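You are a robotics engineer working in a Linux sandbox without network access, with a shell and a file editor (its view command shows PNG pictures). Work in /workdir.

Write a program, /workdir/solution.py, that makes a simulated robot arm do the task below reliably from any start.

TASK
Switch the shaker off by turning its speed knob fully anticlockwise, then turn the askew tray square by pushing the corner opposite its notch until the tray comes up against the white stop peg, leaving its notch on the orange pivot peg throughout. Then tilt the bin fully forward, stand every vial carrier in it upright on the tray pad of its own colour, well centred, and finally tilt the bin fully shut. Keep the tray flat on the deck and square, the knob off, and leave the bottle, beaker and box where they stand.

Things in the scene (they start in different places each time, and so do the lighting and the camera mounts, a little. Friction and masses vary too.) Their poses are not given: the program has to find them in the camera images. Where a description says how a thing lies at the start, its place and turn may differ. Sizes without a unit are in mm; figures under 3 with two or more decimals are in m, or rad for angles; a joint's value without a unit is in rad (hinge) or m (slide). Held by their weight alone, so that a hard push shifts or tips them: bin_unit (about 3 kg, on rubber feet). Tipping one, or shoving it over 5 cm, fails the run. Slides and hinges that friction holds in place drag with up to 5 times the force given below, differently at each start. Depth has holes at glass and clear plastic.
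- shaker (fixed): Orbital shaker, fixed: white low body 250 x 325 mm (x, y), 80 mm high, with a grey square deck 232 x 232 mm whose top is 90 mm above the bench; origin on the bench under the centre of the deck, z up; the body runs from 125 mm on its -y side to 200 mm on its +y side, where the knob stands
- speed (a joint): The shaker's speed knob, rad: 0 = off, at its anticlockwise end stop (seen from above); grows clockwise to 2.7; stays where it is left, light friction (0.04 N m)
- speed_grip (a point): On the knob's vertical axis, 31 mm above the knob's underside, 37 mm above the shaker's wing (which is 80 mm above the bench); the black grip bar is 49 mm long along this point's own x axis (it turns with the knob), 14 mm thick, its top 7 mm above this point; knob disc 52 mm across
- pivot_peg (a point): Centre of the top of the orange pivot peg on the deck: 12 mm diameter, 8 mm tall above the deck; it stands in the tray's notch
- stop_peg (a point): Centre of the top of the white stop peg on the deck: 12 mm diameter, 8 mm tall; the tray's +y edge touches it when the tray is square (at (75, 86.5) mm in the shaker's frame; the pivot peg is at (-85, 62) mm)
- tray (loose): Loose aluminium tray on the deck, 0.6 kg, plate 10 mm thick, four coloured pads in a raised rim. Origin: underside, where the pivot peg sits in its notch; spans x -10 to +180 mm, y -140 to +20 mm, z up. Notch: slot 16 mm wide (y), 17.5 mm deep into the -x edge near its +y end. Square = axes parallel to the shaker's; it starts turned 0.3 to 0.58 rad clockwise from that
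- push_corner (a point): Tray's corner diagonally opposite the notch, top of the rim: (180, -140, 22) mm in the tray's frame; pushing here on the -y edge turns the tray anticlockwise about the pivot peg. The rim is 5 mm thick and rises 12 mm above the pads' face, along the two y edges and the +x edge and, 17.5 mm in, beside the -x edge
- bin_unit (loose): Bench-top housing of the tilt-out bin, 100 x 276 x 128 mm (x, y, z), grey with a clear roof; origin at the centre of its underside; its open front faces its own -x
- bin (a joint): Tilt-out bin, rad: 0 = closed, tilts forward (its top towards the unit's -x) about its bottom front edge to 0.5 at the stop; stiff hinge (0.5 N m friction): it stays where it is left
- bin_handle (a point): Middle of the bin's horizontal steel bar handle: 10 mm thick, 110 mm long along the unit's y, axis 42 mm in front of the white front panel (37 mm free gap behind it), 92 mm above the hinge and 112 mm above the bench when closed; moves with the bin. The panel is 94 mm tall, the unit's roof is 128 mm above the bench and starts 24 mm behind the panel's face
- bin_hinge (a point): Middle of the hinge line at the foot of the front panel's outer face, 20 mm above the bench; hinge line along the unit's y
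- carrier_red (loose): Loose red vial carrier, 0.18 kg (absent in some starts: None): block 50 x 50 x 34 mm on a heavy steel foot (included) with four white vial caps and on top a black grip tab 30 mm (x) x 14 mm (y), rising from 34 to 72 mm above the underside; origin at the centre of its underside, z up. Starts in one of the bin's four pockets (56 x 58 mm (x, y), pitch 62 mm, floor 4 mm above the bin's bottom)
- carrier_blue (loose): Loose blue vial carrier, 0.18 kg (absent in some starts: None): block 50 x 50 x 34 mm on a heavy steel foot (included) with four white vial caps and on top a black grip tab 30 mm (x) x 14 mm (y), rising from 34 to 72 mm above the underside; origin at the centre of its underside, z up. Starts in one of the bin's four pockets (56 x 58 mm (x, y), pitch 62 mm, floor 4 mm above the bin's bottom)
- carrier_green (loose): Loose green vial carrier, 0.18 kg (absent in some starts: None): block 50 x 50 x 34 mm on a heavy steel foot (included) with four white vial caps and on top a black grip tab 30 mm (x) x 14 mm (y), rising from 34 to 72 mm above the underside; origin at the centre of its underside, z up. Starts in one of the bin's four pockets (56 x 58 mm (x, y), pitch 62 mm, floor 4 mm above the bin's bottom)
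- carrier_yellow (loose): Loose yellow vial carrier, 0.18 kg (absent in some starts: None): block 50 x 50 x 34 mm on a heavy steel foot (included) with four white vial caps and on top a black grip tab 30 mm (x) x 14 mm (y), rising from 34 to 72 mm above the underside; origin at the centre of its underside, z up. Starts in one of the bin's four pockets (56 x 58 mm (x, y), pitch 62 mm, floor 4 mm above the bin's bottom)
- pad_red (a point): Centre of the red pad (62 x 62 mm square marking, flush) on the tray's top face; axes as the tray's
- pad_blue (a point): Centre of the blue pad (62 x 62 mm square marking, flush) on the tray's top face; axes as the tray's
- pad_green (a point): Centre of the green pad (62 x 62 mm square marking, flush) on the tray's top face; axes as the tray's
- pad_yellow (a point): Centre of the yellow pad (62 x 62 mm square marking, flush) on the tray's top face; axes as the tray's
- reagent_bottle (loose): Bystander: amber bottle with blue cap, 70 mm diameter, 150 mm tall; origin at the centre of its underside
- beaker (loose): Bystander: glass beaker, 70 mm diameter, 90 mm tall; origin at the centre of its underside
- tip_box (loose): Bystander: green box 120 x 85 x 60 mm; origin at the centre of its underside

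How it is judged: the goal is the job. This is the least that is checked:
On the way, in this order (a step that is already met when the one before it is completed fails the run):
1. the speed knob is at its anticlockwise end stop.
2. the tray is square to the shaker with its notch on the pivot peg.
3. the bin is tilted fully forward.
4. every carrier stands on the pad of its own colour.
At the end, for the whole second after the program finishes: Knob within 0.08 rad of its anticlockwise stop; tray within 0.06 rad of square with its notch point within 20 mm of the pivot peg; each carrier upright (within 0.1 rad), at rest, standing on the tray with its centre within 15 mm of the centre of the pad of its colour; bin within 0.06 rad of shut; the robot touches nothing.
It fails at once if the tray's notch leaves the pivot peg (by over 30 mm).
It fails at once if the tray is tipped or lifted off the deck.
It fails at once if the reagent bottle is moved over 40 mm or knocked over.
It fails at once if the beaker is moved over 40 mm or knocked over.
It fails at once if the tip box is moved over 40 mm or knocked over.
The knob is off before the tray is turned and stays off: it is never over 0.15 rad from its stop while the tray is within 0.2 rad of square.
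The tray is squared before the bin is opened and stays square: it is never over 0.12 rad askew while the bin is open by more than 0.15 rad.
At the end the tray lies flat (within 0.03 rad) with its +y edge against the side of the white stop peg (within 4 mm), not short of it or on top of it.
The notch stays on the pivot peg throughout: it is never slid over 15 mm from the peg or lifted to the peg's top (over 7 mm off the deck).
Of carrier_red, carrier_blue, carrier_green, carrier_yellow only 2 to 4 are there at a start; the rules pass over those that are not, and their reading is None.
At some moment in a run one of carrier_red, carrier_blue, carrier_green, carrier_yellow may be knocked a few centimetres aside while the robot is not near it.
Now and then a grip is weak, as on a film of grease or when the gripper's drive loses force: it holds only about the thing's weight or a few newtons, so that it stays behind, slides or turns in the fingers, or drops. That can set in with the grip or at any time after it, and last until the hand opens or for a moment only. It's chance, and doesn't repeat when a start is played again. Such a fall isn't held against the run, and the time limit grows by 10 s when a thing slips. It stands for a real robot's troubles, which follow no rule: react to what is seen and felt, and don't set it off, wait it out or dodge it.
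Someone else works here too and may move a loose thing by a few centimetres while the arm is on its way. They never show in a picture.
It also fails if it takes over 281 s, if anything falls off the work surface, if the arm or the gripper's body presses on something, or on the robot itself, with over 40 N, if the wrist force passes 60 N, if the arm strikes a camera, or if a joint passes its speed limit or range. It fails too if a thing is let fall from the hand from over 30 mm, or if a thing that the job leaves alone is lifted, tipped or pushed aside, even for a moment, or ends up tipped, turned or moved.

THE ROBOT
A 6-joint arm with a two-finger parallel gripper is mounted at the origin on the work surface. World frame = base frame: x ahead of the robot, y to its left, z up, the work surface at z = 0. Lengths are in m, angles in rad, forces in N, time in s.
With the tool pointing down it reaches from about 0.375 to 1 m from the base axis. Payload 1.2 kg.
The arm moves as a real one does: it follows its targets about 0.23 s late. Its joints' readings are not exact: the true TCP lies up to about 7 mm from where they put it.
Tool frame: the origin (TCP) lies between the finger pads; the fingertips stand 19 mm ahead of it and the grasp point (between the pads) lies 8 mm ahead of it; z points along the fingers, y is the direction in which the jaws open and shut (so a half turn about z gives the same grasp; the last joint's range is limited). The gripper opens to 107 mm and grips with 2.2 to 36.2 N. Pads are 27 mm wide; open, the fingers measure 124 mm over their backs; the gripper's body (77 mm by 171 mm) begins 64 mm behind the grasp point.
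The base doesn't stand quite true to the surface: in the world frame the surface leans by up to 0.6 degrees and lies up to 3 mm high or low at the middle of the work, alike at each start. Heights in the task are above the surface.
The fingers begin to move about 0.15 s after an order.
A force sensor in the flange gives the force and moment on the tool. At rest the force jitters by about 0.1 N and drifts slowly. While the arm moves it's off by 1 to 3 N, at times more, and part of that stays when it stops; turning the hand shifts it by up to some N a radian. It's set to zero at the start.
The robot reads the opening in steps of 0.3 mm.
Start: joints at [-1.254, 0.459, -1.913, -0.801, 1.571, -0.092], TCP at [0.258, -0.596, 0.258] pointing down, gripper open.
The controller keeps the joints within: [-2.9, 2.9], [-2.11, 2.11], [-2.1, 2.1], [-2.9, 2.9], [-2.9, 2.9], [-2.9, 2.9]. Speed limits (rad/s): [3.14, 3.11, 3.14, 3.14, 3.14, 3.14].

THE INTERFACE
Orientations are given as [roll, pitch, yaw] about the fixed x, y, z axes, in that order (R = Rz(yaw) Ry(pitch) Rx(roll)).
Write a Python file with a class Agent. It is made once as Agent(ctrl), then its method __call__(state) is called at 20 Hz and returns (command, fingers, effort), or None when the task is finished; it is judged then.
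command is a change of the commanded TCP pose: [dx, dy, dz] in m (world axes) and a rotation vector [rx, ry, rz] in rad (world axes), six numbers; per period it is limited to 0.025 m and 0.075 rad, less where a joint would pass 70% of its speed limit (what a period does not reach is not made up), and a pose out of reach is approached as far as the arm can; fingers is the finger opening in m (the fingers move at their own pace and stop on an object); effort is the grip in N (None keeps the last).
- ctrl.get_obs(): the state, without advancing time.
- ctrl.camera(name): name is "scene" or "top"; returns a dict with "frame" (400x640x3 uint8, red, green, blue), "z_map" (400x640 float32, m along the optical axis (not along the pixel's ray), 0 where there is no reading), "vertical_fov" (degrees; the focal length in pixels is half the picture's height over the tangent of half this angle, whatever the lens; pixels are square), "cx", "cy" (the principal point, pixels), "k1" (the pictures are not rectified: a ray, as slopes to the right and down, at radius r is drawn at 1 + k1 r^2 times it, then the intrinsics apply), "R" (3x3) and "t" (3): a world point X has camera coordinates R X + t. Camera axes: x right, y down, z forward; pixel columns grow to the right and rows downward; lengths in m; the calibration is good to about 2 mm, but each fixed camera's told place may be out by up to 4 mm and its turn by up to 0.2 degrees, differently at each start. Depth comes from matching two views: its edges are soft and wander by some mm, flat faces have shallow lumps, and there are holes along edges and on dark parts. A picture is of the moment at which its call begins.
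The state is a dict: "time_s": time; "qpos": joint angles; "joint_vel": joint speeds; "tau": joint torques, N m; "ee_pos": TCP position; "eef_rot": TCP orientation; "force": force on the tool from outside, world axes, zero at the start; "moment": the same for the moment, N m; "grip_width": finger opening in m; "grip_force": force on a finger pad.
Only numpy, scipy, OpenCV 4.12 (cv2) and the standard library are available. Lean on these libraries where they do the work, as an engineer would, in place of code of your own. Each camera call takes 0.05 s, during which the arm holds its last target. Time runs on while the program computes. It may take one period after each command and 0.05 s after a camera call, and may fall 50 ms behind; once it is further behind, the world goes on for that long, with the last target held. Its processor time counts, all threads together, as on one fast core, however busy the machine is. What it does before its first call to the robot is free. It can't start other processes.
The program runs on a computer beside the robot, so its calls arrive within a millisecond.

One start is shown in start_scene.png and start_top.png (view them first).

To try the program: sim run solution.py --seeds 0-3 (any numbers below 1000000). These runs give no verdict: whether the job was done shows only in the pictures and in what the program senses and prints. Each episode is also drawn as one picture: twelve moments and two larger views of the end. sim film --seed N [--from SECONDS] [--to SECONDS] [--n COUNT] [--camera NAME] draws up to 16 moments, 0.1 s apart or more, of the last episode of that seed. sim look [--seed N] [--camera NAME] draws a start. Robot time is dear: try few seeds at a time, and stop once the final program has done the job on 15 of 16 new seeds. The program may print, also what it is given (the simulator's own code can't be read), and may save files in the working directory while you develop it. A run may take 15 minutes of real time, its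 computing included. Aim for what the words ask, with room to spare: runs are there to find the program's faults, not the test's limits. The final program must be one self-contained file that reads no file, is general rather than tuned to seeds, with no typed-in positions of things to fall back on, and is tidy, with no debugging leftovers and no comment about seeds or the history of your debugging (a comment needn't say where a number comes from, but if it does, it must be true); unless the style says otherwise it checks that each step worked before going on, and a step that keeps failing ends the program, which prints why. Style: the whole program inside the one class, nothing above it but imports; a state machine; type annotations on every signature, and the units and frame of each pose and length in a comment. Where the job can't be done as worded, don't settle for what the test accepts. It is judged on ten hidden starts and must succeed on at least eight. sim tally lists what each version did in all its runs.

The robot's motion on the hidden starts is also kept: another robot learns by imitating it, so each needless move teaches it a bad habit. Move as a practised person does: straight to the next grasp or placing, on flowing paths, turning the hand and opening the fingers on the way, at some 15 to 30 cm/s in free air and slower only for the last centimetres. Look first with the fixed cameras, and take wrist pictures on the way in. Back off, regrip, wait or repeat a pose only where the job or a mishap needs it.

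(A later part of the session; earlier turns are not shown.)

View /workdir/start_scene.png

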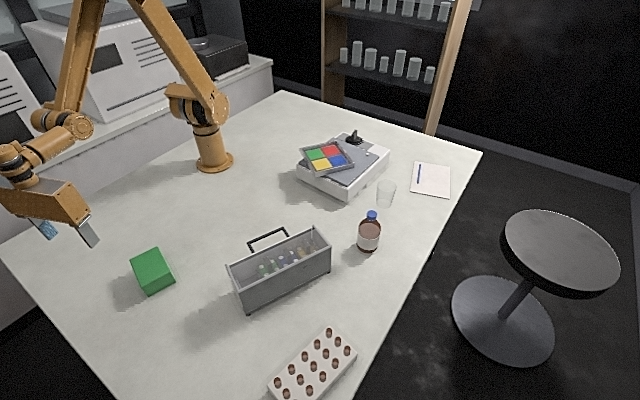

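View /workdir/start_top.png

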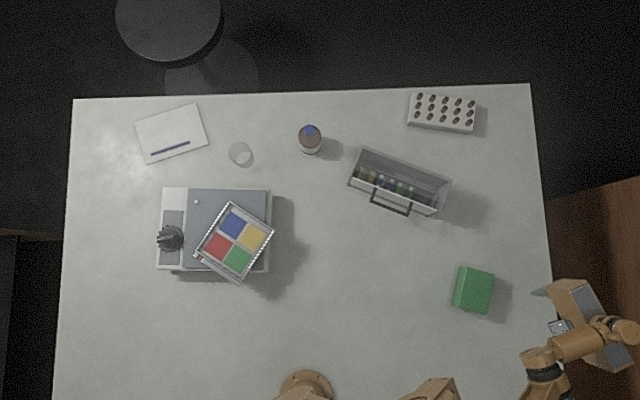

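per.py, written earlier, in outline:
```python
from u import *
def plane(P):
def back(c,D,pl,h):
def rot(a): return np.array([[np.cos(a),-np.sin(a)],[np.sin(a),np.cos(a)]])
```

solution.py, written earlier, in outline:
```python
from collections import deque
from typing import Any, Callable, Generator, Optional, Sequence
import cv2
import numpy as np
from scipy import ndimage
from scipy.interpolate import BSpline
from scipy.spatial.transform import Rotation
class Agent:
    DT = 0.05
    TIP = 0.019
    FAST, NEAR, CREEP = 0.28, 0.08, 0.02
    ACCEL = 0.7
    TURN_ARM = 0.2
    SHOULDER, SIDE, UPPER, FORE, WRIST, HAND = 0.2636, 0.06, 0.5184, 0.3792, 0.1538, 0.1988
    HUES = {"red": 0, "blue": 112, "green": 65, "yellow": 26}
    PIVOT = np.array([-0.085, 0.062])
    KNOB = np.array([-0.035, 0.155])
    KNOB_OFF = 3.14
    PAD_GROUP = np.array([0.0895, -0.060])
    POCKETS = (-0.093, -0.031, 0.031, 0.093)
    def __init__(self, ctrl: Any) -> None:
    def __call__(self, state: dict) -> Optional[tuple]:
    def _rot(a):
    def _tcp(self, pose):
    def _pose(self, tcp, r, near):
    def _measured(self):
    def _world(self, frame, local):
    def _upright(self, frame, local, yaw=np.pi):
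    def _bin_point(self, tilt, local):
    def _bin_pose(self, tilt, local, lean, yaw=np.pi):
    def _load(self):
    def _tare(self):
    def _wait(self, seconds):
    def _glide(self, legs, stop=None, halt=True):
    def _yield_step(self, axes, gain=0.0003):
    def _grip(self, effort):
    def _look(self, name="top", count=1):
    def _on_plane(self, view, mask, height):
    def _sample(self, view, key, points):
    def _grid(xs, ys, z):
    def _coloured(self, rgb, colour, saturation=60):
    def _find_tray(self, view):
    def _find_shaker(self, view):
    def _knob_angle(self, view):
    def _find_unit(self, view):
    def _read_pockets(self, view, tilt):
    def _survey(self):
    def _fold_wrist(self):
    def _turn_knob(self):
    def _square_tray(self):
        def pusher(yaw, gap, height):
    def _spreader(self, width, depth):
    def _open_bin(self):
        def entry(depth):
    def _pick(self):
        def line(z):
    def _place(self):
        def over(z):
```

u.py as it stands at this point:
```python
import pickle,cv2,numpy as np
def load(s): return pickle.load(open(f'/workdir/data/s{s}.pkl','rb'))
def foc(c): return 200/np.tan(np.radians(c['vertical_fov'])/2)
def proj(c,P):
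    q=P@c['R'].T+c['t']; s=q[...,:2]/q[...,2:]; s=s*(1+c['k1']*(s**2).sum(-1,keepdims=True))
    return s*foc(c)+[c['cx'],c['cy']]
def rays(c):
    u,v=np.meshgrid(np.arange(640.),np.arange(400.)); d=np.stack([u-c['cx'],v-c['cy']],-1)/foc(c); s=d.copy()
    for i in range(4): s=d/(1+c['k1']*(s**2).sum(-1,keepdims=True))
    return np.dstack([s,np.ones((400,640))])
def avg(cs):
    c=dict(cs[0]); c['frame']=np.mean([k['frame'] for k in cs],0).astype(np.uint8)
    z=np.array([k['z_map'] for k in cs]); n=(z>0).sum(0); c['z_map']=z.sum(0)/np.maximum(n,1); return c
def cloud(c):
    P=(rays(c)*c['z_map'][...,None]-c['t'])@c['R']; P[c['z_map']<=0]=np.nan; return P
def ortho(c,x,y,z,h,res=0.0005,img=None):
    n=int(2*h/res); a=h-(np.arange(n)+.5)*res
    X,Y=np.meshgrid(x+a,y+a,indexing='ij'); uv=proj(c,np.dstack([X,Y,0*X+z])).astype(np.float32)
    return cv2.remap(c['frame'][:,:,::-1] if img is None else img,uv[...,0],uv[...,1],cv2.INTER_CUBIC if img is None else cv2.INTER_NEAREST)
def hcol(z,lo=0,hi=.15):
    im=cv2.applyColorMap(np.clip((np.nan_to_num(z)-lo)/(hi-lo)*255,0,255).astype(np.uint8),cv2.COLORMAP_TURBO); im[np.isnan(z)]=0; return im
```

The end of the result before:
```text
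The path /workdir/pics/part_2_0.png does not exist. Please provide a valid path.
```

```bash
cd /workdir; python3 - <<'E'
from per import *
np.set_printoptions(precision=3,suppress=True,linewidth=200)
log,pics,v=pickle.load(open('data/r2.pkl','rb'))
prev=None
for st,s,g,b,w in log:
    q=st['qpos']; x=np.r_[q[0],q[1]-q[2]+q[3],q[4],q[5]]
    if prev is not None and abs(q[4])<.35: print(round(st['time_s'],2),x,(x-prev)*20)
    prev=x
# knob disc height and dial centre in the shaker frame
import solution
class C:
    def __init__(s,d): s.d=d; s.i=0
    def camera(s,n): s.i+=1; return s.d[n][s.i%4]
Z=[];I=[]
for s in range(12):
    a=solution.Agent(C(load(s))); vw=a._look(count=4); a._find_tray(vw); a._find_shaker(vw); k=a._knob_angle(vw)
    g=np.arange(-.05,.0501,.001); c=a._world(a.shaker,[*a.KNOB,0])
    Z.append(a._sample(vw,'height',a._world(np.r_[c[:2],a.shaker[2]-k],a._grid(g,g,.1))))
    g=np.arange(.05,-.0501,-.00025); I.append([a._sample(vw,'grey',a._world(np.r_[c[:2],a.shaker[2]],a._grid(g,g,h))) for h in(.082,.1)])
print((np.nanmean(Z,0)[45:56].mean(0)[::3]*1e3).round(1))
im=np.mean(I,0); im=[cv2.cvtColor(cv2.normalize(i,None,0,255,32).astype(np.uint8),8) for i in im]
cv2.circle(im[0],(200,200),148,(0,0,255));cv2.circle(im[1],(200,200),104,(0,0,255)); cv2.imwrite('a.png',np.hstack(im))
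E
```

View /workdir/a.png

```text
2.71 [-0.539  2.791  0.34  -0.53 ] [ 0.24   0.401 -0.413 -0.157]
2.76 [-0.528  2.811  0.32  -0.537] [ 0.237  0.397 -0.409 -0.156]
2.81 [-0.516  2.831  0.3   -0.545] [ 0.235  0.39  -0.403 -0.157]
2.86 [-0.504  2.85   0.28  -0.553] [ 0.233  0.382 -0.4   -0.157]
2.91 [-0.493  2.869  0.26  -0.561] [ 0.229  0.378 -0.396 -0.157]
2.96 [-0.481  2.887  0.241 -0.569] [ 0.226  0.369 -0.389 -0.16 ]
3.01 [-0.47   2.905  0.221 -0.577] [ 0.224  0.361 -0.387 -0.162]
3.06 [-0.459  2.923  0.202 -0.585] [ 0.223  0.352 -0.386 -0.167]
3.11 [-0.448  2.94   0.183 -0.594] [ 0.222  0.341 -0.38  -0.173]
3.16 [-0.437  2.956  0.164 -0.603] [ 0.219  0.331 -0.379 -0.182]
3.21 [-0.426  2.972  0.145 -0.613] [ 0.219  0.311 -0.375 -0.197]
3.26 [-0.415  2.986  0.127 -0.624] [ 0.215  0.285 -0.374 -0.222]
3.31 [-0.404  2.998  0.108 -0.638] [ 0.217  0.237 -0.372 -0.272]
3.36 [-0.394  3.004  0.09  -0.657] [ 0.215  0.13  -0.368 -0.385]
3.41 [-0.383  2.999  0.072 -0.687] [ 0.207 -0.104 -0.347 -0.608]
3.46 [-0.374  2.979  0.056 -0.729] [ 0.19  -0.399 -0.32  -0.837]
3.51 [-0.365  2.96   0.042 -0.767] [ 0.18  -0.377 -0.292 -0.748]
3.56 [-0.357  2.959  0.029 -0.783] [ 0.161 -0.024 -0.252 -0.335]
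3.61 [-0.35   2.978  0.017 -0.78 ] [ 0.146  0.382 -0.245  0.073]
3.66 [-0.342  3.012  0.004 -0.763] [ 0.152  0.679 -0.259  0.33 ]
3.71 [-0.334  3.051 -0.01  -0.744] [ 0.166  0.773 -0.283  0.376]
3.76 [-0.325  3.09  -0.025 -0.728] [ 0.182  0.776 -0.302  0.326]
3.81 [-0.315  3.125 -0.041 -0.716] [ 0.196  0.713 -0.318  0.247]
3.86 [-0.304  3.158 -0.058 -0.708] [ 0.206  0.641 -0.332  0.161]
3.91 [-0.294  3.186 -0.075 -0.703] [ 0.215  0.566 -0.342  0.093]
3.96 [-0.283  3.212 -0.092 -0.701] [ 0.218  0.521 -0.349  0.037]
4.01 [-0.272  3.236 -0.11  -0.701] [ 0.221  0.481 -0.356  0.002]
4.06 [-0.26   3.259 -0.128 -0.703] [ 0.228  0.458 -0.36  -0.031]
4.11 [-0.249  3.281 -0.146 -0.706] [ 0.228  0.44  -0.367 -0.062]
4.16 [-0.237  3.302 -0.165 -0.71 ] [ 0.231  0.431 -0.368 -0.077]
4.21 [-0.226  3.323 -0.184 -0.714] [ 0.233  0.423 -0.374 -0.092]
4.26 [-0.214  3.345 -0.202 -0.719] [ 0.234  0.423 -0.377 -0.1  ]
4.31 [-0.202  3.365 -0.222 -0.724] [ 0.239  0.417 -0.382 -0.106]
4.36 [-0.19   3.387 -0.241 -0.73 ] [ 0.24   0.42  -0.386 -0.112]
4.41 [-0.178  3.408 -0.26  -0.736] [ 0.243  0.423 -0.391 -0.118]
4.46 [-0.166  3.429 -0.28  -0.742] [ 0.247  0.424 -0.394 -0.119]
4.51 [-0.153  3.45  -0.3   -0.748] [ 0.248  0.427 -0.401 -0.125]
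4.56 [-0.141  3.472 -0.32  -0.754] [ 0.251  0.433 -0.405 -0.127]
4.61 [-0.128  3.494 -0.341 -0.761] [ 0.257  0.439 -0.412 -0.128]
[ 77.9  78.8  79.8  80.8  82.   83.6  85.   86.5  88.5  90.6  92.2  93.8  95.8  99.3 105.1 111.2 116.1 118.3 116.7 112.5 107.3 102.7  99.3  95.9  92.9  90.3  88.1  86.3  84.3  82.8  81.2  79.7  78.2
  76.6]
```

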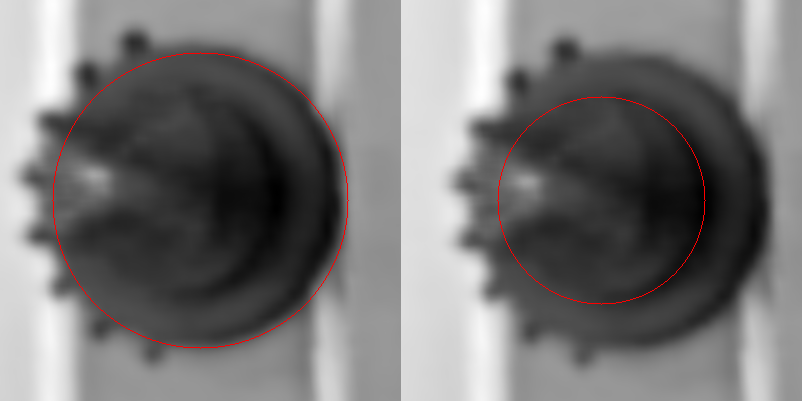

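```bash
cd /workdir; cp solution.py v1.py; cat > solution.py <<'E'
from collections import Counter, deque
from typing import Any, Callable, Generator, Optional, Sequence

import cv2
import numpy as np
from scipy.interpolate import BSpline
from scipy.spatial import KDTree
from scipy.spatial.transform import Rotation


class Agent:
    """Switches the shaker off, squares its tray and loads it from the tilt-out bin.

    A state machine: each state is a generator that sets the hand's goal once per
    period and returns the name of the next state (None ends the program).

    Lengths are in m, angles in rad, forces in N, moments in N m, times in s.
      pose     [x, y, z, lean x, lean y, yaw]: the point midway between the fingertips
               in the world frame; the hand points down, is turned by yaw about the
               vertical and then leant by the rotation vector (lean x, lean y, 0).
      frame    [x, y, yaw] of a thing in the world frame; z in a frame, like every
               "height", is measured from the bench.
      bin      origin in the middle of the hinge line, x into the bin, y along the
               hinge, z up the front panel; these axes tilt with the bin.
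      carrier  (centre of its underside, its rotation), both in the world frame.
    """

    Steps = Generator[None, None, Any]
    Leg = tuple[np.ndarray, float]  # a pose that shapes a path, and the speed there (m/s)
    View = dict[str, Any]
    Carrier = tuple[np.ndarray, Rotation]

    # Motion
    DT = 0.05  # s
    FAST, NEAR, FEEL, CREEP = 0.28, 0.08, 0.04, 0.018  # m/s
    ACCEL = 0.7  # m/s^2
    TURN_ARM = 0.2  # m of path that one rad of turning counts as
    CLEAR = 0.21  # m, fingertip height that passes over everything on the bench
    TRIES = 4
    UP = np.array([0.0, 0.0, 1.0, 0.0, 0.0, 0.0])  # unit step in a pose

    # Robot, m
    TIP = 0.019  # TCP to the fingertips
    SENSOR = 0.179  # force sensor to the fingertips
    HAND = 0.199  # wrist's last axis crossing to the TCP
    SIDE = 0.06  # sideways offset of the wrist from the plane of the first joint
    FINGER, PAD = 0.0085, 0.027  # a finger's thickness and width
    WIDEST = 0.107

    # Shaker frame, m
    PIVOT, STOP_PEG = np.array([-0.085, 0.062]), np.array([0.075, 0.0865])
    KNOB = np.array([-0.035, 0.155])
    DECK, DISC = 0.090, 0.100  # heights of the deck and of the knob's disc

    # Tray frame, m
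    PAD_GROUP = np.array([0.0895, -0.060])  # middle of the four pads
    TRAY_TOP = 0.100  # height of the pads

    # Bin unit frame and bin axes, m
    HINGE = np.array([-0.050, 0.020])  # x, z in the unit frame
    ROOF = 0.128  # height
    OPEN = 0.5  # rad
    HANDLE = np.array([-0.042, 0.092])  # x, z in bin axes
    ROOF_EDGE = np.array([0.024, 0.106])  # x, z in the axes of the shut bin
    POCKETS = (-0.093, -0.031, 0.031, 0.093)  # y in bin axes
    SEAT = np.array([0.033, 0.004])  # x, z in bin axes of a pocketed carrier's underside

    # Carrier, m above its underside
    CAPS, GRASP, TAB = 0.042, 0.051, 0.072  # tops of the caps, fingertips when held, top of the tab
    HUES = {"red": 0, "blue": 112, "green": 65, "yellow": 26}  # OpenCV hue, 0 to 180

    def __init__(self, ctrl: Any) -> None:
        self.ctrl = ctrl
        self.state: Optional[str] = "survey"
        self.steps = self._survey()
        self.tries: Counter = Counter()
        self.obs: dict[str, Any] = {}
        self.period = self.DT  # s since the previous call
        self.wrenches: deque = deque(maxlen=10)  # recent force and moment, world axes
        self.bias = np.zeros(6)  # the sensor's reading without contact
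        self.goal = self.sent = np.zeros(6)  # pose wanted, and pose commanded so far
        self.speed = 0.0  # m/s along the present path
        self.opening, self.effort = self.WIDEST, 20.0  # m, N
        self.way_out: list[Agent.Leg] = []  # start of the next path, clear of the last work
        self.rays = np.empty(0)  # per pixel, world axes, scaled to unit depth
        self.bench = np.zeros(3)  # world z of the bench = bench . (x, y, 1)
        self.view: Agent.View = {}  # the latest picture
        self.shaker, self.tray, self.unit = np.zeros((3, 3))  # frames
        self.tray_model: tuple[np.ndarray, ...] = ()  # picture of the empty, square tray
        self.pads: dict[str, np.ndarray] = {}  # x, y in the tray frame, m
        self.knob = self.tilt = 0.0  # rad from off, rad from shut
        self.at_shaker, self.at_bin = np.zeros((2, 3))  # arm's minus camera's position, world, m
        self.carriers: dict[str, Optional[Agent.Carrier]] = {}  # None: not known where
        self.pockets: dict[str, float] = {}  # y in bin axes of those still in the bin, m
        self.colour = ""  # the carrier in work
        self.target = np.zeros(3)  # where its underside is to go, world, m
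        self.pitch = 0.0  # rad that the hand leans from the held carrier, about the jaw axis
        self.held = 0.0  # opening on the held carrier, m

    def __call__(self, state: dict[str, Any]) -> Optional[tuple[np.ndarray, float, float]]:
        if self.obs:
            self.period = float(np.clip(state["time_s"] - self.obs["time_s"], self.DT, 2 * self.DT))
        self.obs = state
        self.wrenches.append(np.r_[state["force"], state["moment"]])
        while True:
            try:
                next(self.steps)
                break
            except StopIteration as finished:
                self.state = finished.value
                if self.state is None:
                    return None
                self.steps = getattr(self, "_" + self.state)()
        step = self.goal - self.sent
        step /= max(1.0, np.linalg.norm(step[:3]) / 0.02, np.linalg.norm(step[3:]) / 0.072)
        (p0, r0), (p1, r1) = self._tcp(self.sent), self._tcp(self.sent + step)
        self.sent = self.sent + step
        return np.r_[p1 - p0, (r1 * r0.inv()).as_rotvec()], self.opening, self.effort

    def _note(self, text: str) -> None:
        print(f"{self.obs['time_s']:5.1f} s  {text}")

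    def _retry(self, problem: str, state: str) -> Optional[str]:
        """Goes on with `state`, unless the same problem has come up too often."""
        self.tries[problem] += 1
        if self.tries[problem] > self.TRIES:
            self._note(f"giving up: {problem}")
            return None
        self._note(problem)
        return state

    # ------------------------------------------------------------------ geometry

    @staticmethod
    def _rot(angle: float) -> np.ndarray:
        return np.array([[np.cos(angle), -np.sin(angle)], [np.sin(angle), np.cos(angle)]])

    @staticmethod
    def _grid(xs: np.ndarray, ys: np.ndarray, z: float) -> np.ndarray:
        x, y = np.meshgrid(xs, ys, indexing="ij")
        return np.dstack([x, y, np.full_like(x, z)])

    def _tcp(self, pose: np.ndarray) -> tuple[np.ndarray, Rotation]:
        """World position (m) and rotation of the TCP at a pose."""
        turn = Rotation.from_rotvec([pose[3], pose[4], 0.0]) * Rotation.from_euler("xz", [np.pi, pose[5]])
        return pose[:3] - turn.apply([0.0, 0.0, self.TIP]), turn

    @staticmethod
    def _pose(tips: np.ndarray, turn: Rotation, near: float) -> np.ndarray:
        """Pose with the fingertips at `tips` (world, m) and its yaw within pi of `near`."""
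        axis = turn.apply([0.0, 0.0, 1.0])
        lean = np.array([axis[1], -axis[0], 0.0]) / np.sinc(np.arccos(np.clip(-axis[2], -1, 1)) / np.pi)
        x = (Rotation.from_rotvec(-lean) * turn).apply([1.0, 0.0, 0.0])
        return np.r_[tips, lean[:2], near + (np.arctan2(x[1], x[0]) - near + np.pi) % (2 * np.pi) - np.pi]

    def _measured(self) -> np.ndarray:
        turn = Rotation.from_euler("xyz", self.obs["eef_rot"])
        return self._pose(self.obs["ee_pos"] + turn.apply([0.0, 0.0, self.TIP]), turn, self.goal[5])

    def _height(self, points: np.ndarray) -> np.ndarray:
        """Height above the bench (m) of world points."""
        return points @ np.r_[-self.bench[:2], 1].astype(points.dtype) - float(self.bench[2])

    def _world(self, frame: np.ndarray, local: Sequence) -> np.ndarray:
        """World positions (m) of points given in a frame."""
        local = np.asarray(local, float)
        xy = local[..., :2] @ self._rot(frame[2]).T + frame[:2]
        return np.concatenate([xy, (local[..., 2] + xy @ self.bench[:2] + self.bench[2])[..., None]], -1)

    def _bin_point(self, tilt: float, local: Sequence) -> np.ndarray:
        """World positions (m) of points given in bin axes."""
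        local = np.asarray(local, float)
        xz = local[..., ::2] @ self._rot(tilt).T + self.HINGE
        return self._world(self.unit, np.stack([xz[..., 0], local[..., 1], xz[..., 1]], -1))

    def _jaws_across(self, tips: np.ndarray, lean: float) -> np.ndarray:
        """Pose in the middle of the bin, jaws across the hinge and leant forward by `lean`.

        `tips` is x, z (m) in the axes of the shut bin.
        """
        return np.r_[self._bin_point(0.0, [tips[0], 0.0, tips[1]]) + self.at_bin,
                     self._rot(self.unit[2]) @ [0.0, -lean], self.unit[2] + 1.5 * np.pi]

    def _holding(self, carrier: Carrier, pitch: float = 0.0, rise: float = 0.0) -> np.ndarray:
        """Pose that holds a carrier's tab, with the carrier `rise` (m) further along its own z."""
        base, turn = carrier
        hand = turn * Rotation.from_euler("xzy", [np.pi, np.pi, pitch])
        inset = (self.TAB - self.GRASP) / 2
        tips = base + turn.apply([0.0, 0.0, self.GRASP + inset + rise]) + hand.apply([0.0, 0.0, inset])
        nearer_bin = np.hypot(*(base[:2] - self.unit[:2])) < np.hypot(*(base[:2] - self.shaker[:2])) - 0.1
        return self._pose(tips + (self.at_bin if nearer_bin else self.at_shaker), hand, np.pi)

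    def _pocketed(self, y: float) -> Carrier:
        return (self._bin_point(self.tilt, [self.SEAT[0], y, self.SEAT[1]]),
                Rotation.from_euler("yz", [-self.tilt, self.unit[2]]))

    def _pad(self, colour: str) -> np.ndarray:
        """World position (m) of a pad's centre."""
        return self._world(self.tray, [*self.pads[colour], self.TRAY_TOP])

    def _footprint(self, carrier: Carrier) -> np.ndarray:
        """Corners (x, y in the tray frame, m) of a carrier's underside."""
        corners = carrier[0] + carrier[1].apply(0.025 * np.array([[1, 1, 0], [1, -1, 0], [-1, -1, 0], [-1, 1, 0]]))
        return (corners[:, :2] - self.tray[:2]) @ self._rot(self.tray[2])

    def _on_pad(self, colour: str) -> bool:
        carrier = self.carriers[colour]
        if carrier is None or colour in self.pockets:
            return False
        miss = carrier[0] - self._pad(colour)
        return bool(np.hypot(*miss[:2]) < 0.008 and abs(miss[2]) < 0.008 and carrier[1].as_matrix()[2, 2] > 0.995
                    and np.abs(self._footprint(carrier) - self.pads[colour]).max() < 0.036)

    def _pad_free(self, colour: str) -> bool:
        room = self.pads[colour] + 0.031 * np.array([[1, 1], [1, -1], [-1, -1], [-1, 1]])
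        return not any(cv2.intersectConvexConvex(np.float32(1000 * room), np.float32(1000 * self._footprint(c)))[0] > 0
                       for other, c in self.carriers.items() if other != colour and c is not None)

    def _peg_gap(self) -> float:
        """Gap (m) between the tray's +y edge and the stop peg."""
        peg = self._world(self.shaker, [*self.STOP_PEG, 0.0])[:2]
        return float(((peg - self.tray[:2]) @ self._rot(self.tray[2]))[1] - 0.026)

    # -------------------------------------------------------------------- vision

    def _look(self, count: int = 1) -> View:
        """Mean of `count` top pictures, with each pixel's world position and height (m)."""
        shots = [self.ctrl.camera("top") for _ in range(count)]
        view = dict(shots[0])
        rows, columns = view["z_map"].shape
        view["focal"] = rows / 2 / np.tan(np.radians(view["vertical_fov"]) / 2)
        view["eye"] = -view["R"].T @ view["t"]
        first = not self.rays.size
        if first:
            u, v = np.meshgrid(np.arange(columns) - view["cx"], np.arange(rows) - view["cy"])
            slope = drawn = np.dstack([u, v]) / view["focal"]
            for _ in range(2):
                slope = drawn / (1 + view["k1"] * (slope ** 2).sum(-1, keepdims=True))
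            self.rays = (np.dstack([slope, np.ones_like(u)]) @ view["R"]).astype(np.float32)
        view["frame"] = (sum(s["frame"].astype(np.uint16) for s in shots) // count).astype(np.uint8)
        view["white"] = np.minimum.reduce(cv2.split(view["frame"])).astype(np.float32)
        readings = sum((s["z_map"] > 0).astype(np.float32) for s in shots)
        depth = sum(s["z_map"] for s in shots) / np.where(readings > 0, readings, np.float32("nan"))
        view["cloud"] = self.rays * depth[..., None] + view["eye"].astype(np.float32)
        if first:
            points = view["cloud"][::4, ::4].reshape(-1, 3).astype(float)
            for band in (0.02, 0.008, 0.004, 0.004):
                flat = points[np.abs(self._height(points)) < band]
                self.bench = np.linalg.lstsq(np.c_[flat[:, :2], np.ones(len(flat))], flat[:, 2], rcond=None)[0]
        view["height"] = self._height(view["cloud"])
        view["glass"] = cv2.morphologyEx(np.isnan(depth).astype(np.uint8), cv2.MORPH_OPEN, np.ones((5, 5), np.uint8))
        self.view = view
        return view

    def _on_plane(self, mask: np.ndarray, height: float) -> np.ndarray:
        """World positions (m) at which the masked pixels' rays reach a height."""
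        eye, rays = self.view["eye"], self.rays[mask].astype(float)
        return eye + rays * ((height - self._height(eye)) / (rays @ np.r_[-self.bench[:2], 1]))[:, None]

    def _sample(self, layer: str, points: np.ndarray) -> np.ndarray:
        """A layer of the latest picture at a 2-D array of world points (m)."""
        view = self.view
        local = points @ view["R"].T + view["t"]
        slope = local[..., :2] / local[..., 2:]
        pixels = slope * (1 + view["k1"] * (slope ** 2).sum(-1, keepdims=True)) * view["focal"]
        return cv2.remap(view[layer], (pixels + [view["cx"], view["cy"]]).astype(np.float32), None, cv2.INTER_LINEAR)

    def _coloured(self, rgb: np.ndarray) -> dict[str, np.ndarray]:
        hue, saturation, value = cv2.split(cv2.cvtColor(rgb, cv2.COLOR_RGB2HSV).astype(np.int32))
        vivid = (saturation > 55) & (saturation * value > 12 * 255)
        return {c: vivid & (np.abs((hue - h + 90) % 180 - 90) < 14) for c, h in self.HUES.items()}

    def _find_tray(self) -> bool:
        """Frame of the empty tray, from its four pads."""
        level = np.abs(self.view["height"] - self.TRAY_TOP) < 0.012
        pads = {}
        for colour, mask in self._coloured(self.view["frame"]).items():
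            count, labels, stats, _ = cv2.connectedComponentsWithStats((mask & level).astype(np.uint8))
            if count < 2 or stats[1:, cv2.CC_STAT_AREA].max() < 250:
                return False
            pads[colour] = self._on_plane(labels == 1 + stats[1:, cv2.CC_STAT_AREA].argmax(), self.TRAY_TOP)[:, :2].mean(0)
        middle = np.mean(list(pads.values()), 0)
        # The pads lie on the tray's diagonals, and the tray is less than 45 degrees from the shaker's axes.
        diagonals = np.array([complex(*(p - middle)) for p in pads.values()])
        yaw = np.angle(-np.sum(diagonals ** 4)) / 4
        yaw -= np.pi / 2 * (yaw > 0.5)
        if np.ptp(np.abs(diagonals)) > 0.004:
            return False
        self.tray = np.r_[middle - self._rot(yaw) @ self.PAD_GROUP, yaw]
        self.pads = {c: (p - self.tray[:2]) @ self._rot(yaw) for c, p in pads.items()}
        return True

    def _track_tray(self) -> None:
        """Follows the loaded tray by aligning its rim with a picture of it when empty."""
        frame = self.tray_model[0] if self.tray_model else self.tray
        grid = self._grid(np.arange(-0.025, 0.195, 0.002), np.arange(-0.155, 0.035, 0.002), self.TRAY_TOP + 0.01)
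        points = self._world(frame, grid)
        patch = self._sample("white", points)
        patch -= cv2.GaussianBlur(patch, None, 3)
        if not self.tray_model:
            self.tray_model = (frame, patch)
            return
        x, y = grid[..., 0], grid[..., 1]
        rim = (x > -0.016) & (x < 0.186) & (y > -0.146) & (y < 0.026) & ((x < 0.012) | (x > 0.17) | (y < -0.132) | (y > 0.012))
        seen = rim & ~(self._sample("height", points) > self.TRAY_TOP + 0.02)
        if seen.sum() < 0.6 * rim.sum():
            return
        try:
            match, warp = cv2.findTransformECC(self.tray_model[1], patch, np.eye(2, 3, dtype=np.float32), cv2.MOTION_EUCLIDEAN,
                                               (cv2.TERM_CRITERIA_COUNT | cv2.TERM_CRITERIA_EPS, 25, 1e-4), seen.astype(np.uint8), 3)
        except cv2.error:
            return
        if match > 0.6:
            origin = -grid[0, 0, 1::-1] / 0.002  # column, row
            shift = (warp @ np.r_[origin, 1] - origin)[::-1] * 0.002
            self.tray = frame + np.r_[self._rot(frame[2]) @ shift, np.arcsin(warp[0, 1])]

    def _find_shaker(self) -> bool:
        """Frame of the shaker, from the tray's notch and the white stop peg."""
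        grid = self._grid(np.arange(0.11, 0.18, 0.001), np.arange(0.02, 0.14, 0.001), self.DECK + 0.008)
        patch = self._sample("white", self._world(self.tray, grid))
        spot = cv2.GaussianBlur(patch, None, 3) - cv2.GaussianBlur(patch, None, 8)
        arm = self.STOP_PEG - self.PIVOT
        spot[(np.abs(np.hypot(grid[..., 0], grid[..., 1]) - np.hypot(*arm)) > 0.006) | (grid[..., 1] < 0.04)] = 0
        if spot.max() < 15:
            return False
        peg = grid[spot > 0.7 * spot.max()].mean(0)
        yaw = self.tray[2] + np.arctan2(peg[1], peg[0]) - np.arctan2(arm[1], arm[0])
        self.shaker = np.r_[self.tray[:2] - self._rot(yaw) @ self.PIVOT, yaw]
        return True

    def _find_knob(self) -> bool:
        """The knob's angle, from the ridge of its grip bar; when off it lies along the shaker's x."""
        height = self.view["height"]
        mask = (height > 0.11) & (height < 0.14)
        xy = (self.view["cloud"][mask][:, :2] - self.shaker[:2]) @ self._rot(self.shaker[2]) - self.KNOB
        bar = np.hypot(*xy.T) < 0.035
        if bar.sum() < 25 or np.hypot(*xy[bar].mean(0)) > 0.01:
            return False
        along = np.linalg.eigh(np.cov(xy[bar].T, aweights=height[mask][bar] - 0.11))[1][:, 1]
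        self.knob = (0.22 - np.arctan2(along[1], along[0])) % np.pi - 0.22
        return True

    def _find_unit(self) -> Optional[np.ndarray]:
        """Frame of the bin unit, from the hole that its clear roof leaves in the depth."""
        _, labels, stats, _ = cv2.connectedComponentsWithStats(self.view["glass"])
        for label in 1 + np.flatnonzero(stats[1:, cv2.CC_STAT_AREA] > 1500):
            xy = self._on_plane(labels == label, self.ROOF)[:, :2]
            spread, axes = np.linalg.eigh(np.cov(xy.T))
            size = np.sqrt(12 * spread)
            if abs(size[0] - 0.077) < 0.003 and abs(size[1] - 0.278) < 0.008:
                back = axes[:, 0] * np.sign(axes[:, 0] @ xy.mean(0))
                return np.r_[xy.mean(0) - 0.012 * back, np.arctan2(back[1], back[0])]
        return None

    def _unit_moved(self) -> bool:
        """Whether something low shows where the roof should be; works with the arm in the picture."""
        roof = self._grid(np.arange(-0.018, 0.043, 0.004), np.arange(-0.13, 0.131, 0.004), self.ROOF)
        return bool(np.mean(self._sample("height", self._world(self.unit, roof)) < self.ROOF - 0.01) > 0.02)

    def _find_tilt(self) -> Optional[float]:
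        """The bin's tilt, from where its dark handle shows; None if that is hidden."""
        tilts = np.arange(-0.08, 0.59, 0.01)
        across = np.array([[[self.HANDLE[0] + dx, y, self.HANDLE[1]] for y in np.linspace(-0.04, 0.04, 9)]
                           for dx in (-0.009, 0.0, 0.009)])
        points = np.stack([self._bin_point(tilt, across.reshape(-1, 3)) for tilt in tilts])
        height = self._sample("height", points)
        if np.mean(height > 0.15) > 0.2:
            return None
        front, bar, behind = np.median(self._sample("white", points).reshape(-1, 3, 9), 2).T
        contrast = (front + behind) / 2 - bar - np.abs(front - behind) / 4
        if contrast.max() < 12:
            return None
        return float(tilts[contrast > 0.7 * contrast.max()].mean())

    def _read_pockets(self) -> None:
        """Notes the colour in each pocket that can be seen."""
        for y in self.POCKETS:
            top = self._grid(np.arange(0.012, 0.056, 0.002), y + np.arange(-0.022, 0.023, 0.002), 0.038)
            points = self._bin_point(self.tilt, top)
            if np.mean(self._sample("height", points) > 0.135) > 0.03:
                continue
            share = {c: mask.mean() for c, mask in self._coloured(self._sample("frame", points)).items()}
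            colour = max(share, key=share.get)
            self.pockets = {c: at for c, at in self.pockets.items() if at != y}
            if share[colour] > 0.08:
                self.pockets[colour] = y
                self.carriers[colour] = None

    def _fit_carrier(self, tab: np.ndarray) -> Carrier:
        """A carrier from the world points (m) on top of its tab, refined by its four white caps."""
        along = np.linalg.eigh(np.cov(tab[:, :2].T))[1][:, 1]
        top = np.r_[tab[:, :2].mean(0), np.percentile(tab[:, 2], 80) + 0.003]
        frame = np.r_[top[:2], np.arctan(along[1] / along[0])]
        axis = np.arange(-45, 46) * 0.001
        patch = self._sample("white", self._world(frame, self._grid(axis, axis, self._height(top) - self.TAB + self.CAPS)))
        spot = np.sqrt(np.maximum(cv2.GaussianBlur(patch, None, 2.5) - cv2.GaussianBlur(patch, None, 7), 0))
        turns = np.arange(-0.4, 0.41, 0.04)
        scores = np.array([sum(cv2.getRectSubPix(spot, (31, 31), (45 + y, 45 + x))
                               for x, y in np.array([[17, 17], [17, -17], [-17, 17], [-17, -17]]) @ self._rot(turn).T)
                           for turn in turns])
        best = np.unravel_index(scores.argmax(), scores.shape)
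        peak = np.argwhere(scores > 0.97 * scores.max())
        turn, x, y = peak[np.abs(peak - best).max(1) < 5].mean(0)
        offset = self._rot(frame[2]) @ [x - 15, y - 15] * 0.001  # from the tab to the caps, world
        turn = Rotation.from_euler("z", frame[2] + np.interp(turn, np.arange(len(turns)), turns))
        if np.hypot(*offset) < 0.0055:
            return top + np.r_[offset, -self.TAB], turn
        turn = Rotation.from_rotvec(np.array([offset[1], -offset[0], 0.0]) / (self.TAB - self.CAPS)) * turn
        return top - turn.apply([0.0, 0.0, self.TAB]), turn

    def _find_carriers(self) -> dict[str, Carrier]:
        """The carriers that stand outside the pockets: tabs that rise from a coloured block."""
        view = self.view
        relief = cv2.medianBlur(np.nan_to_num(view["height"]).clip(0.0, 0.3), 3)
        ridges = cv2.morphologyEx(relief, cv2.MORPH_TOPHAT, np.ones((11, 11), np.uint8))
        peaks = (ridges > 0.014) & (relief >= cv2.dilate(relief, np.ones((13, 13), np.uint8))) & (relief > 0.055) & (relief < 0.215)
        hand = self._measured()
        body = hand[:3] - self._tcp(hand)[1].apply([0.0, 0.0, 0.115])
        found, sizes = {}, {}
        for row, column in np.argwhere(peaks[16:-16, 16:-16]) + 16:
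            window = np.s_[row - 16:row + 17, column - 16:column + 17]
            cloud, depth = view["cloud"][window], relief[row, column] - view["height"][window]
            crest = cloud[12:21, 12:21][np.abs(depth[12:21, 12:21]) < 0.01]
            if len(crest) < 15 or np.linalg.norm(crest.mean(0) - body) < 0.11:
                continue
            radius = np.linalg.norm(cloud[..., :2] - crest.mean(0)[:2], axis=-1)
            block = (radius < 0.034) & (depth > 0.015) & (depth < 0.048)
            colour, mask = max(self._coloured(view["frame"][window]).items(), key=lambda item: (item[1] & block).sum())
            size = (mask & block).sum()
            if size < max(50, sizes.get(colour, 0)) or np.hypot(*(cloud[mask & block].mean(0) - crest.mean(0))[:2]) > 0.018:
                continue
            tab = cloud[(radius < 0.024) & (np.abs(depth) < 0.011)].astype(float)
            seats = np.array([self._bin_point(self.tilt, [self.SEAT[0], y, self.SEAT[1] + self.TAB]) for y in self.POCKETS])
            if np.linalg.norm(seats - tab.mean(0), axis=1).min() > 0.02:
                found[colour], sizes[colour] = self._fit_carrier(tab), size
        return found

    def _observe(self, count: int = 1) -> bool:
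        """Brings what is known up to date with what shows past the arm; False if the bin unit is lost."""
        self._look(count)
        unit = self._find_unit()
        if unit is not None and np.abs((unit - self.unit) * [1, 1, 0.14]).max() > 0.005:
            self.unit = unit
        if unit is None and self._unit_moved():
            return False
        self._read_pockets()
        if self.tray_model:
            self._track_tray()
        for colour, carrier in self._find_carriers().items():
            self.carriers[colour] = carrier
            self.pockets.pop(colour, None)
        return True

    def _obstacles(self) -> np.ndarray:
        """World points (m) on whatever stands on the bench in the latest picture, the arm excepted."""
        height = self.view["height"]
        arm = cv2.dilate((height > 0.215).astype(np.uint8), np.ones((15, 15), np.uint8)) > 0
        solid = self.view["cloud"][(height > 0.015) & ~arm]
        return np.vstack([solid, self._on_plane((self.view["glass"] > 0) & ~arm, self.ROOF)])

    def _survey(self) -> Steps:
        yield
E
cat > tv.py <<'E'
import sys,pickle,time,numpy as np,solution,cv2
np.set_printoptions(precision=1,suppress=True,linewidth=200)
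class C:
    def camera(s,n): s.i+=1; return s.d[s.i%len(s.d)]
def start(ds,st):
    c=C(); c.d=ds; c.i=-1; a=solution.Agent(c); a.obs=st; t=time.time(); a._look(len(ds)); ok=(a._find_tray(),a._find_shaker(),a._find_knob()); a.unit=a._find_unit(); a._read_pockets()
    print(ok,a.tray[2].round(3),a.shaker[2].round(3),round(a.knob,2),'tilt',round(a._find_tilt(),3),a.pockets,a._unit_moved(),list(a._find_carriers()),'%.0fms'%((time.time()-t)*1e3)); return a,c
if __name__=='__main__':
  if len(sys.argv)==1:
    for s in range(12):
        d=pickle.load(open(f'data/s{s}.pkl','rb')); start(d['top'][:3],d['st'])
  for s in sys.argv[1:]:
    log,pics,v=pickle.load(open(f'data/r{s}.pkl','rb')); G={}
    for t,st,n,d in pics:
        if n=='top': d=dict(d,z_map=d['z_map'].astype(np.float32)*(1e-4 if d['z_map'].dtype==np.uint16 else 1)); G.setdefault((t,st),[]).append(d)
    G=list(G.items()); a,c=start(G[0][1],log[0][0])
    for (t,st),ds in G[1:]:
        c.d=ds; a.obs=min(log,key=lambda l:abs(l[0]['time_s']-t))[0]
        if st=='open_bin' and not a.tray_model: a._look(len(ds)); print('tray',a._find_tray(),a._peg_gap()*1e3); a._track_tray(); a.tilt=.5; continue
        t0=time.time(); ok=a._observe(1); dt=time.time()-t0
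        print(round(t,1),st,ok,'%.0fms'%(dt*1e3),'unit',a.unit*1e3,'tilt',a._find_tilt(),'gap %.1f'%(a._peg_gap()*1e3),a.tray*1e3,a.pockets)
        for k,(b,r) in a._find_carriers().items(): print('      ',k,(b-a._pad(k))*1e3,r.as_rotvec()*100-[0,0,a.tray[2]*100],a._on_pad(k),a._pad_free(k))
E
python3 tv.py; python3 tv.py 0 2
```

```text
(True, True, True) -0.524 -0.146 1.66 tilt -0.01 {'blue': -0.093, 'green': 0.093} False ['blue'] 232ms
(True, True, True) -0.333 0.132 1.71 tilt -0.005 {'green': -0.031, 'yellow': 0.031, 'red': 0.093} False [] 169ms
(True, True, True) -0.685 -0.119 1.27 tilt -0.005 {'green': -0.093, 'red': 0.031, 'blue': 0.093} False [] 153ms
(True, True, True) -0.506 0.029 1.87 tilt -0.005 {'red': -0.093, 'green': -0.031, 'yellow': 0.093} False [] 165ms
(True, True, True) -0.658 -0.125 1.96 tilt -0.015 {'red': -0.093, 'green': -0.031, 'blue': 0.031, 'yellow': 0.093} False [] 258ms
(True, True, True) -0.634 -0.068 0.87 tilt -0.01 {'green': -0.093, 'red': -0.031} False [] 263ms
(True, True, True) -0.521 -0.032 2.01 tilt -0.005 {} False [] 299ms
(True, True, True) -0.43 -0.078 2.03 tilt -0.015 {'yellow': -0.093, 'blue': -0.031, 'green': 0.031, 'red': 0.093} False [] 348ms
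(True, True, True) -0.389 0.087 1.02 tilt -0.015 {'red': -0.031, 'green': 0.031} False [] 366ms
(True, True, True) -0.243 0.086 1.02 tilt -0.01 {'green': -0.093, 'red': -0.031, 'yellow': 0.031} False [] 388ms
(True, True, True) -0.448 -0.104 1.55 tilt -0.015 {'yellow': 0.031, 'blue': 0.093} False [] 325ms
(True, True, True) -0.684 -0.14 2.22 tilt -0.015 {'green': -0.093, 'red': 0.031} False [] 357ms
(True, True, True) -0.524 -0.146 1.66 tilt -0.01 {'blue': -0.093, 'green': 0.093} False ['blue'] 173ms
tray True 0.08959878824299841
29.3 pick False 17ms unit [ 561.5 -222.7  161.3] tilt None gap 0.1 [ 442.6  291.3 -158.2] {'blue': -0.093, 'green': 0.093}
34.4 place True 70ms unit [ 551.7 -224.4  159. ] tilt 0.4999999999999997 gap 0.3 [ 442.4  290.9 -156.7] {'blue': -0.093}
38.2 pick True 78ms unit [ 551.7 -224.4  159. ] tilt None gap 0.0 [ 442.6  291.3 -157.7] {'blue': -0.093}
       green [-7.5  0.6 -0.3] [ 0.   0.  -1.1] True True
44.1 place True 56ms unit [ 551.7 -224.4  159. ] tilt 0.4999999999999997 gap 0.0 [ 442.6  291.3 -157.7] {}
       green [-7.7  0.4  1.2] [ 0.   0.  -0.1] True True
47.4 shut_bin True 83ms unit [ 551.7 -224.4  159. ] tilt None gap 0.2 [ 442.7  291.3 -158.6] {}
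       blue [-6.3 -0.1 -0.5] [0.  0.  0.5] True True
       green [-7.4  0.6 -0.6] [ 0.   0.  -0.9] True True
51.4 shut_bin True 82ms unit [ 584.  -219.5  158.5] tilt None gap 0.1 [ 442.5  291.1 -157.1] {}
       blue [-69.3   9.5  -0.8] [0.  0.  2.3] False True
       green [-7.5  0.9 -0.3] [ 0.   0.  -1.4] True True
(True, True, True) -0.685 -0.119 1.27 tilt -0.005 {'green': -0.093, 'red': 0.031, 'blue': 0.093} False [] 125ms
tray True 0.4536257194110195
26.8 pick True 41ms unit [ 619.5 -132.9  228.9] tilt None gap 0.4 [ 419.3  290.1 -122.3] {'green': -0.093, 'red': 0.031, 'blue': 0.093}
31.6 place True 58ms unit [ 619.5 -132.9  228.9] tilt 0.49499999999999966 gap -0.1 [ 418.9  290.3 -119.7] {'green': -0.093, 'red': 0.031}
34.8 pick True 53ms unit [ 619.5 -132.9  228.9] tilt None gap 0.5 [ 419.3  290.  -122.3] {'green': -0.093, 'red': 0.031, 'yellow': 0.093}
       blue [ 1.1 -0.2  0.1] [0.  0.  2.1] True True
40.0 place True 58ms unit [ 619.5 -132.9  228.9] tilt 0.49499999999999966 gap 0.1 [ 419.2  290.5 -123. ] {'green': -0.093}
43.7 pick True 71ms unit [ 619.5 -132.9  228.9] tilt None gap 0.5 [ 419.2  289.9 -121.9] {'green': -0.093}
       blue [ 1.4 -0.  -1.1] [0.  0.  2.7] True True
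       red [ 0.8 -0.5  2.8] [0.  0.  0.3] True True
49.0 place True 44ms unit [ 619.5 -132.9  228.9] tilt 0.4899999999999996 gap 0.5 [ 419.2  289.9 -121.9] {}
51.9 shut_bin True 166ms unit [ 619.5 -132.9  228.9] tilt None gap 0.5 [ 419.2  289.8 -121. ] {}
       blue [ 1.4 -0.4  0.2] [0.  0.  2.4] True True
       red [0.8 0.1 1.5] [0.  0.  0.1] True True
       green [1.3 0.  0.9] [ 0.   0.  -1.3] True True
57.3 shut_bin False 12ms unit [ 619.5 -132.9  228.9] tilt None gap 0.5 [ 419.2  289.8 -121. ] {}
       blue [ 1.  -0.8  1.7] [0.  0.  1.3] True True
       red [1.6 0.4 2.9] [ 0.   0.  -2.3] True True
       green [-13.4  20.6   0.5] [ 0.   0.  -0.6] True True
```

```bash
cd /workdir; cat > t2.py <<'E'
from tv import *
import cProfile
for s in range(12):
    d=pickle.load(open(f'data/s{s}.pkl','rb')); a,c=start(d['top'][:3],d['st']) if s==0 else (None,None)
    c=C(); c.d=d['top'][:3]; c.i=-1; a=solution.Agent(c); a.obs=d['st']; a._look(3); a.unit=a._find_unit()
    if s==0: print(a._find_carriers()['blue'][0]*1e3, a._pocketed(-.093)[0]*1e3)
    out=[]
    for y in a.POCKETS:
        rgb=a._sample('frame',a._bin_point(0,a._grid(np.arange(0.012, 0.056, 0.002), y + np.arange(-0.022, 0.023, 0.002), 0.038)))
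        h,sa,v=cv2.split(cv2.cvtColor(rgb,cv2.COLOR_RGB2HSV).astype(int))
        o=[]
        for S,Cc in((55,12),(45,10),(35,9)):
            sh=sorted([(round(float(((sa>S)&(sa*v>Cc*255)&(abs((h-H+90)%180-90)<14)).mean()),2),k[0]) for k,H in a.HUES.items()])[::-1]; o.append('%s%.2f/%.2f'%(sh[0][1],sh[0][0],sh[1][0]))
        out.append(' '.join(o))
    print(s,' | '.join(out))
a._find_tray(); t=a.tray.copy(); a._track_tray()
for dlt in([.003,0,0],[0,.002,-.03],[-.003,.002,.05]):
    a.tray_model=(t+dlt,a.tray_model[1]); a._track_tray(); print((a.tray-t)*1e3)
cProfile.run('for i in range(10): a._observe()',sort='tottime')
E
python3 t2.py | head -45
```

```text
(True, True, True) -0.524 -0.146 1.66 tilt -0.01 {'blue': -0.093, 'green': 0.093} False ['blue'] 149ms
[ 572.8 -315.1   28.9] [ 559.6 -317.2   20.8]
0 b0.30/0.00 b0.37/0.00 b0.48/0.00 | y0.00/0.00 y0.00/0.00 y0.00/0.00 | y0.00/0.00 y0.00/0.00 y0.00/0.00 | g0.12/0.00 g0.23/0.00 g0.32/0.00
1 y0.00/0.00 y0.00/0.00 y0.00/0.00 | g0.23/0.00 g0.33/0.00 g0.41/0.00 | y0.37/0.00 y0.45/0.00 y0.53/0.00 | r0.33/0.00 r0.39/0.00 r0.44/0.00
2 g0.13/0.00 g0.18/0.00 g0.25/0.00 | y0.00/0.00 y0.00/0.00 y0.00/0.00 | r0.25/0.00 r0.33/0.00 r0.43/0.00 | b0.11/0.00 b0.17/0.00 b0.22/0.00
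3 r0.27/0.00 r0.35/0.00 r0.41/0.00 | g0.21/0.00 g0.32/0.00 g0.44/0.00 | y0.00/0.00 y0.00/0.00 y0.00/0.00 | y0.36/0.00 y0.43/0.00 y0.51/0.00
4 r0.30/0.00 r0.35/0.00 r0.42/0.00 | g0.15/0.00 g0.22/0.00 g0.30/0.00 | b0.32/0.00 b0.40/0.00 b0.48/0.00 | y0.28/0.00 y0.36/0.00 y0.43/0.00
5 g0.20/0.00 g0.31/0.00 g0.40/0.00 | r0.39/0.00 r0.45/0.00 r0.52/0.00 | y0.00/0.00 y0.00/0.00 y0.00/0.00 | y0.00/0.00 y0.00/0.00 y0.00/0.00
6 y0.00/0.00 y0.00/0.00 y0.00/0.00 | y0.00/0.00 g0.01/0.00 g0.12/0.00 | b0.04/0.00 b0.10/0.00 b0.18/0.00 | y0.06/0.00 y0.25/0.00 y0.39/0.00
7 y0.35/0.00 y0.42/0.00 y0.48/0.00 | b0.37/0.00 b0.42/0.00 b0.47/0.00 | g0.26/0.00 g0.35/0.00 g0.42/0.00 | r0.35/0.00 r0.40/0.00 r0.47/0.00
8 y0.00/0.00 y0.00/0.00 y0.00/0.00 | r0.39/0.00 r0.45/0.00 r0.52/0.01 | g0.26/0.00 g0.37/0.00 g0.43/0.00 | y0.00/0.00 y0.00/0.00 y0.00/0.00
9 g0.14/0.00 g0.21/0.00 g0.32/0.00 | r0.28/0.00 r0.36/0.00 r0.46/0.00 | y0.37/0.00 y0.48/0.00 y0.62/0.00 | y0.00/0.00 y0.00/0.00 y0.00/0.00
10 y0.00/0.00 y0.00/0.00 y0.00/0.00 | g0.05/0.00 g0.18/0.00 g0.27/0.00 | y0.30/0.00 y0.41/0.00 y0.50/0.00 | b0.22/0.00 b0.27/0.00 b0.35/0.00
11 g0.19/0.00 g0.28/0.00 g0.36/0.00 | y0.00/0.00 y0.00/0.00 y0.00/0.00 | r0.31/0.00 r0.41/0.00 r0.48/0.00 | y0.00/0.00 y0.00/0.00 y0.00/0.00
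[ 0.   0.1 -0.1]
[-0.   0.1 -0.3]
[-0.   0.1 -0.3]
         22241 function calls in 0.306 seconds

   Ordered by: internal time

   ncalls  tottime  percall  cumtime  percall filename:lineno(function)
       10    0.051    0.005    0.051    0.005 {findTransformECC}
       10    0.046    0.005    0.074    0.007 solution.py:226(_look)
       10    0.018    0.002    0.107    0.011 solution.py:412(_find_carriers)
      232    0.017    0.000    0.017    0.000 {split}
     1826    0.017    0.000    0.017    0.000 {method 'reduce' of 'numpy.ufunc' objects}
      222    0.015    0.000    0.032    0.000 solution.py:268(_coloured)
      100    0.014    0.000    0.023    0.000 solution.py:260(_sample)
       20    0.011    0.001    0.011    0.001 {morphologyEx}
       10    0.008    0.001    0.015    0.001 _type_check_impl.py:373(nan_to_num)
       20    0.008    0.000    0.009    0.000 solution.py:160(_height)
       10    0.007    0.001    0.008    0.001 solution.py:255(_on_plane)
      442    0.007    0.000    0.007    0.000 {method 'astype' of 'numpy.ndarray' objects}
       30    0.006    0.000    0.010    0.000 {built-in method builtins.sum}
       10    0.005    0.001    0.005    0.001 {connectedComponentsWithStats}
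       20    0.005    0.000    0.005    0.000 {method 'nonzero' of 'numpy.ndarray' objects}
       10    0.005    0.000    0.005    0.000 {dilate}
       50    0.005    0.000    0.005    0.000 solution.py:164(_world)
       10    0.004    0.000    0.004    0.000 {medianBlur}
      594    0.004    0.000    0.010    0.000 _methods.py:117(_mean)
      100    0.003    0.000    0.003    0.000 {remap}
       10    0.003    0.000    0.022    0.002 solution.py:344(_find_unit)
      500    0.003    0.000    0.003    0.000 {built-in method numpy.array}
      222    0.003    0.000    0.003    0.000 {cvtColor}
```

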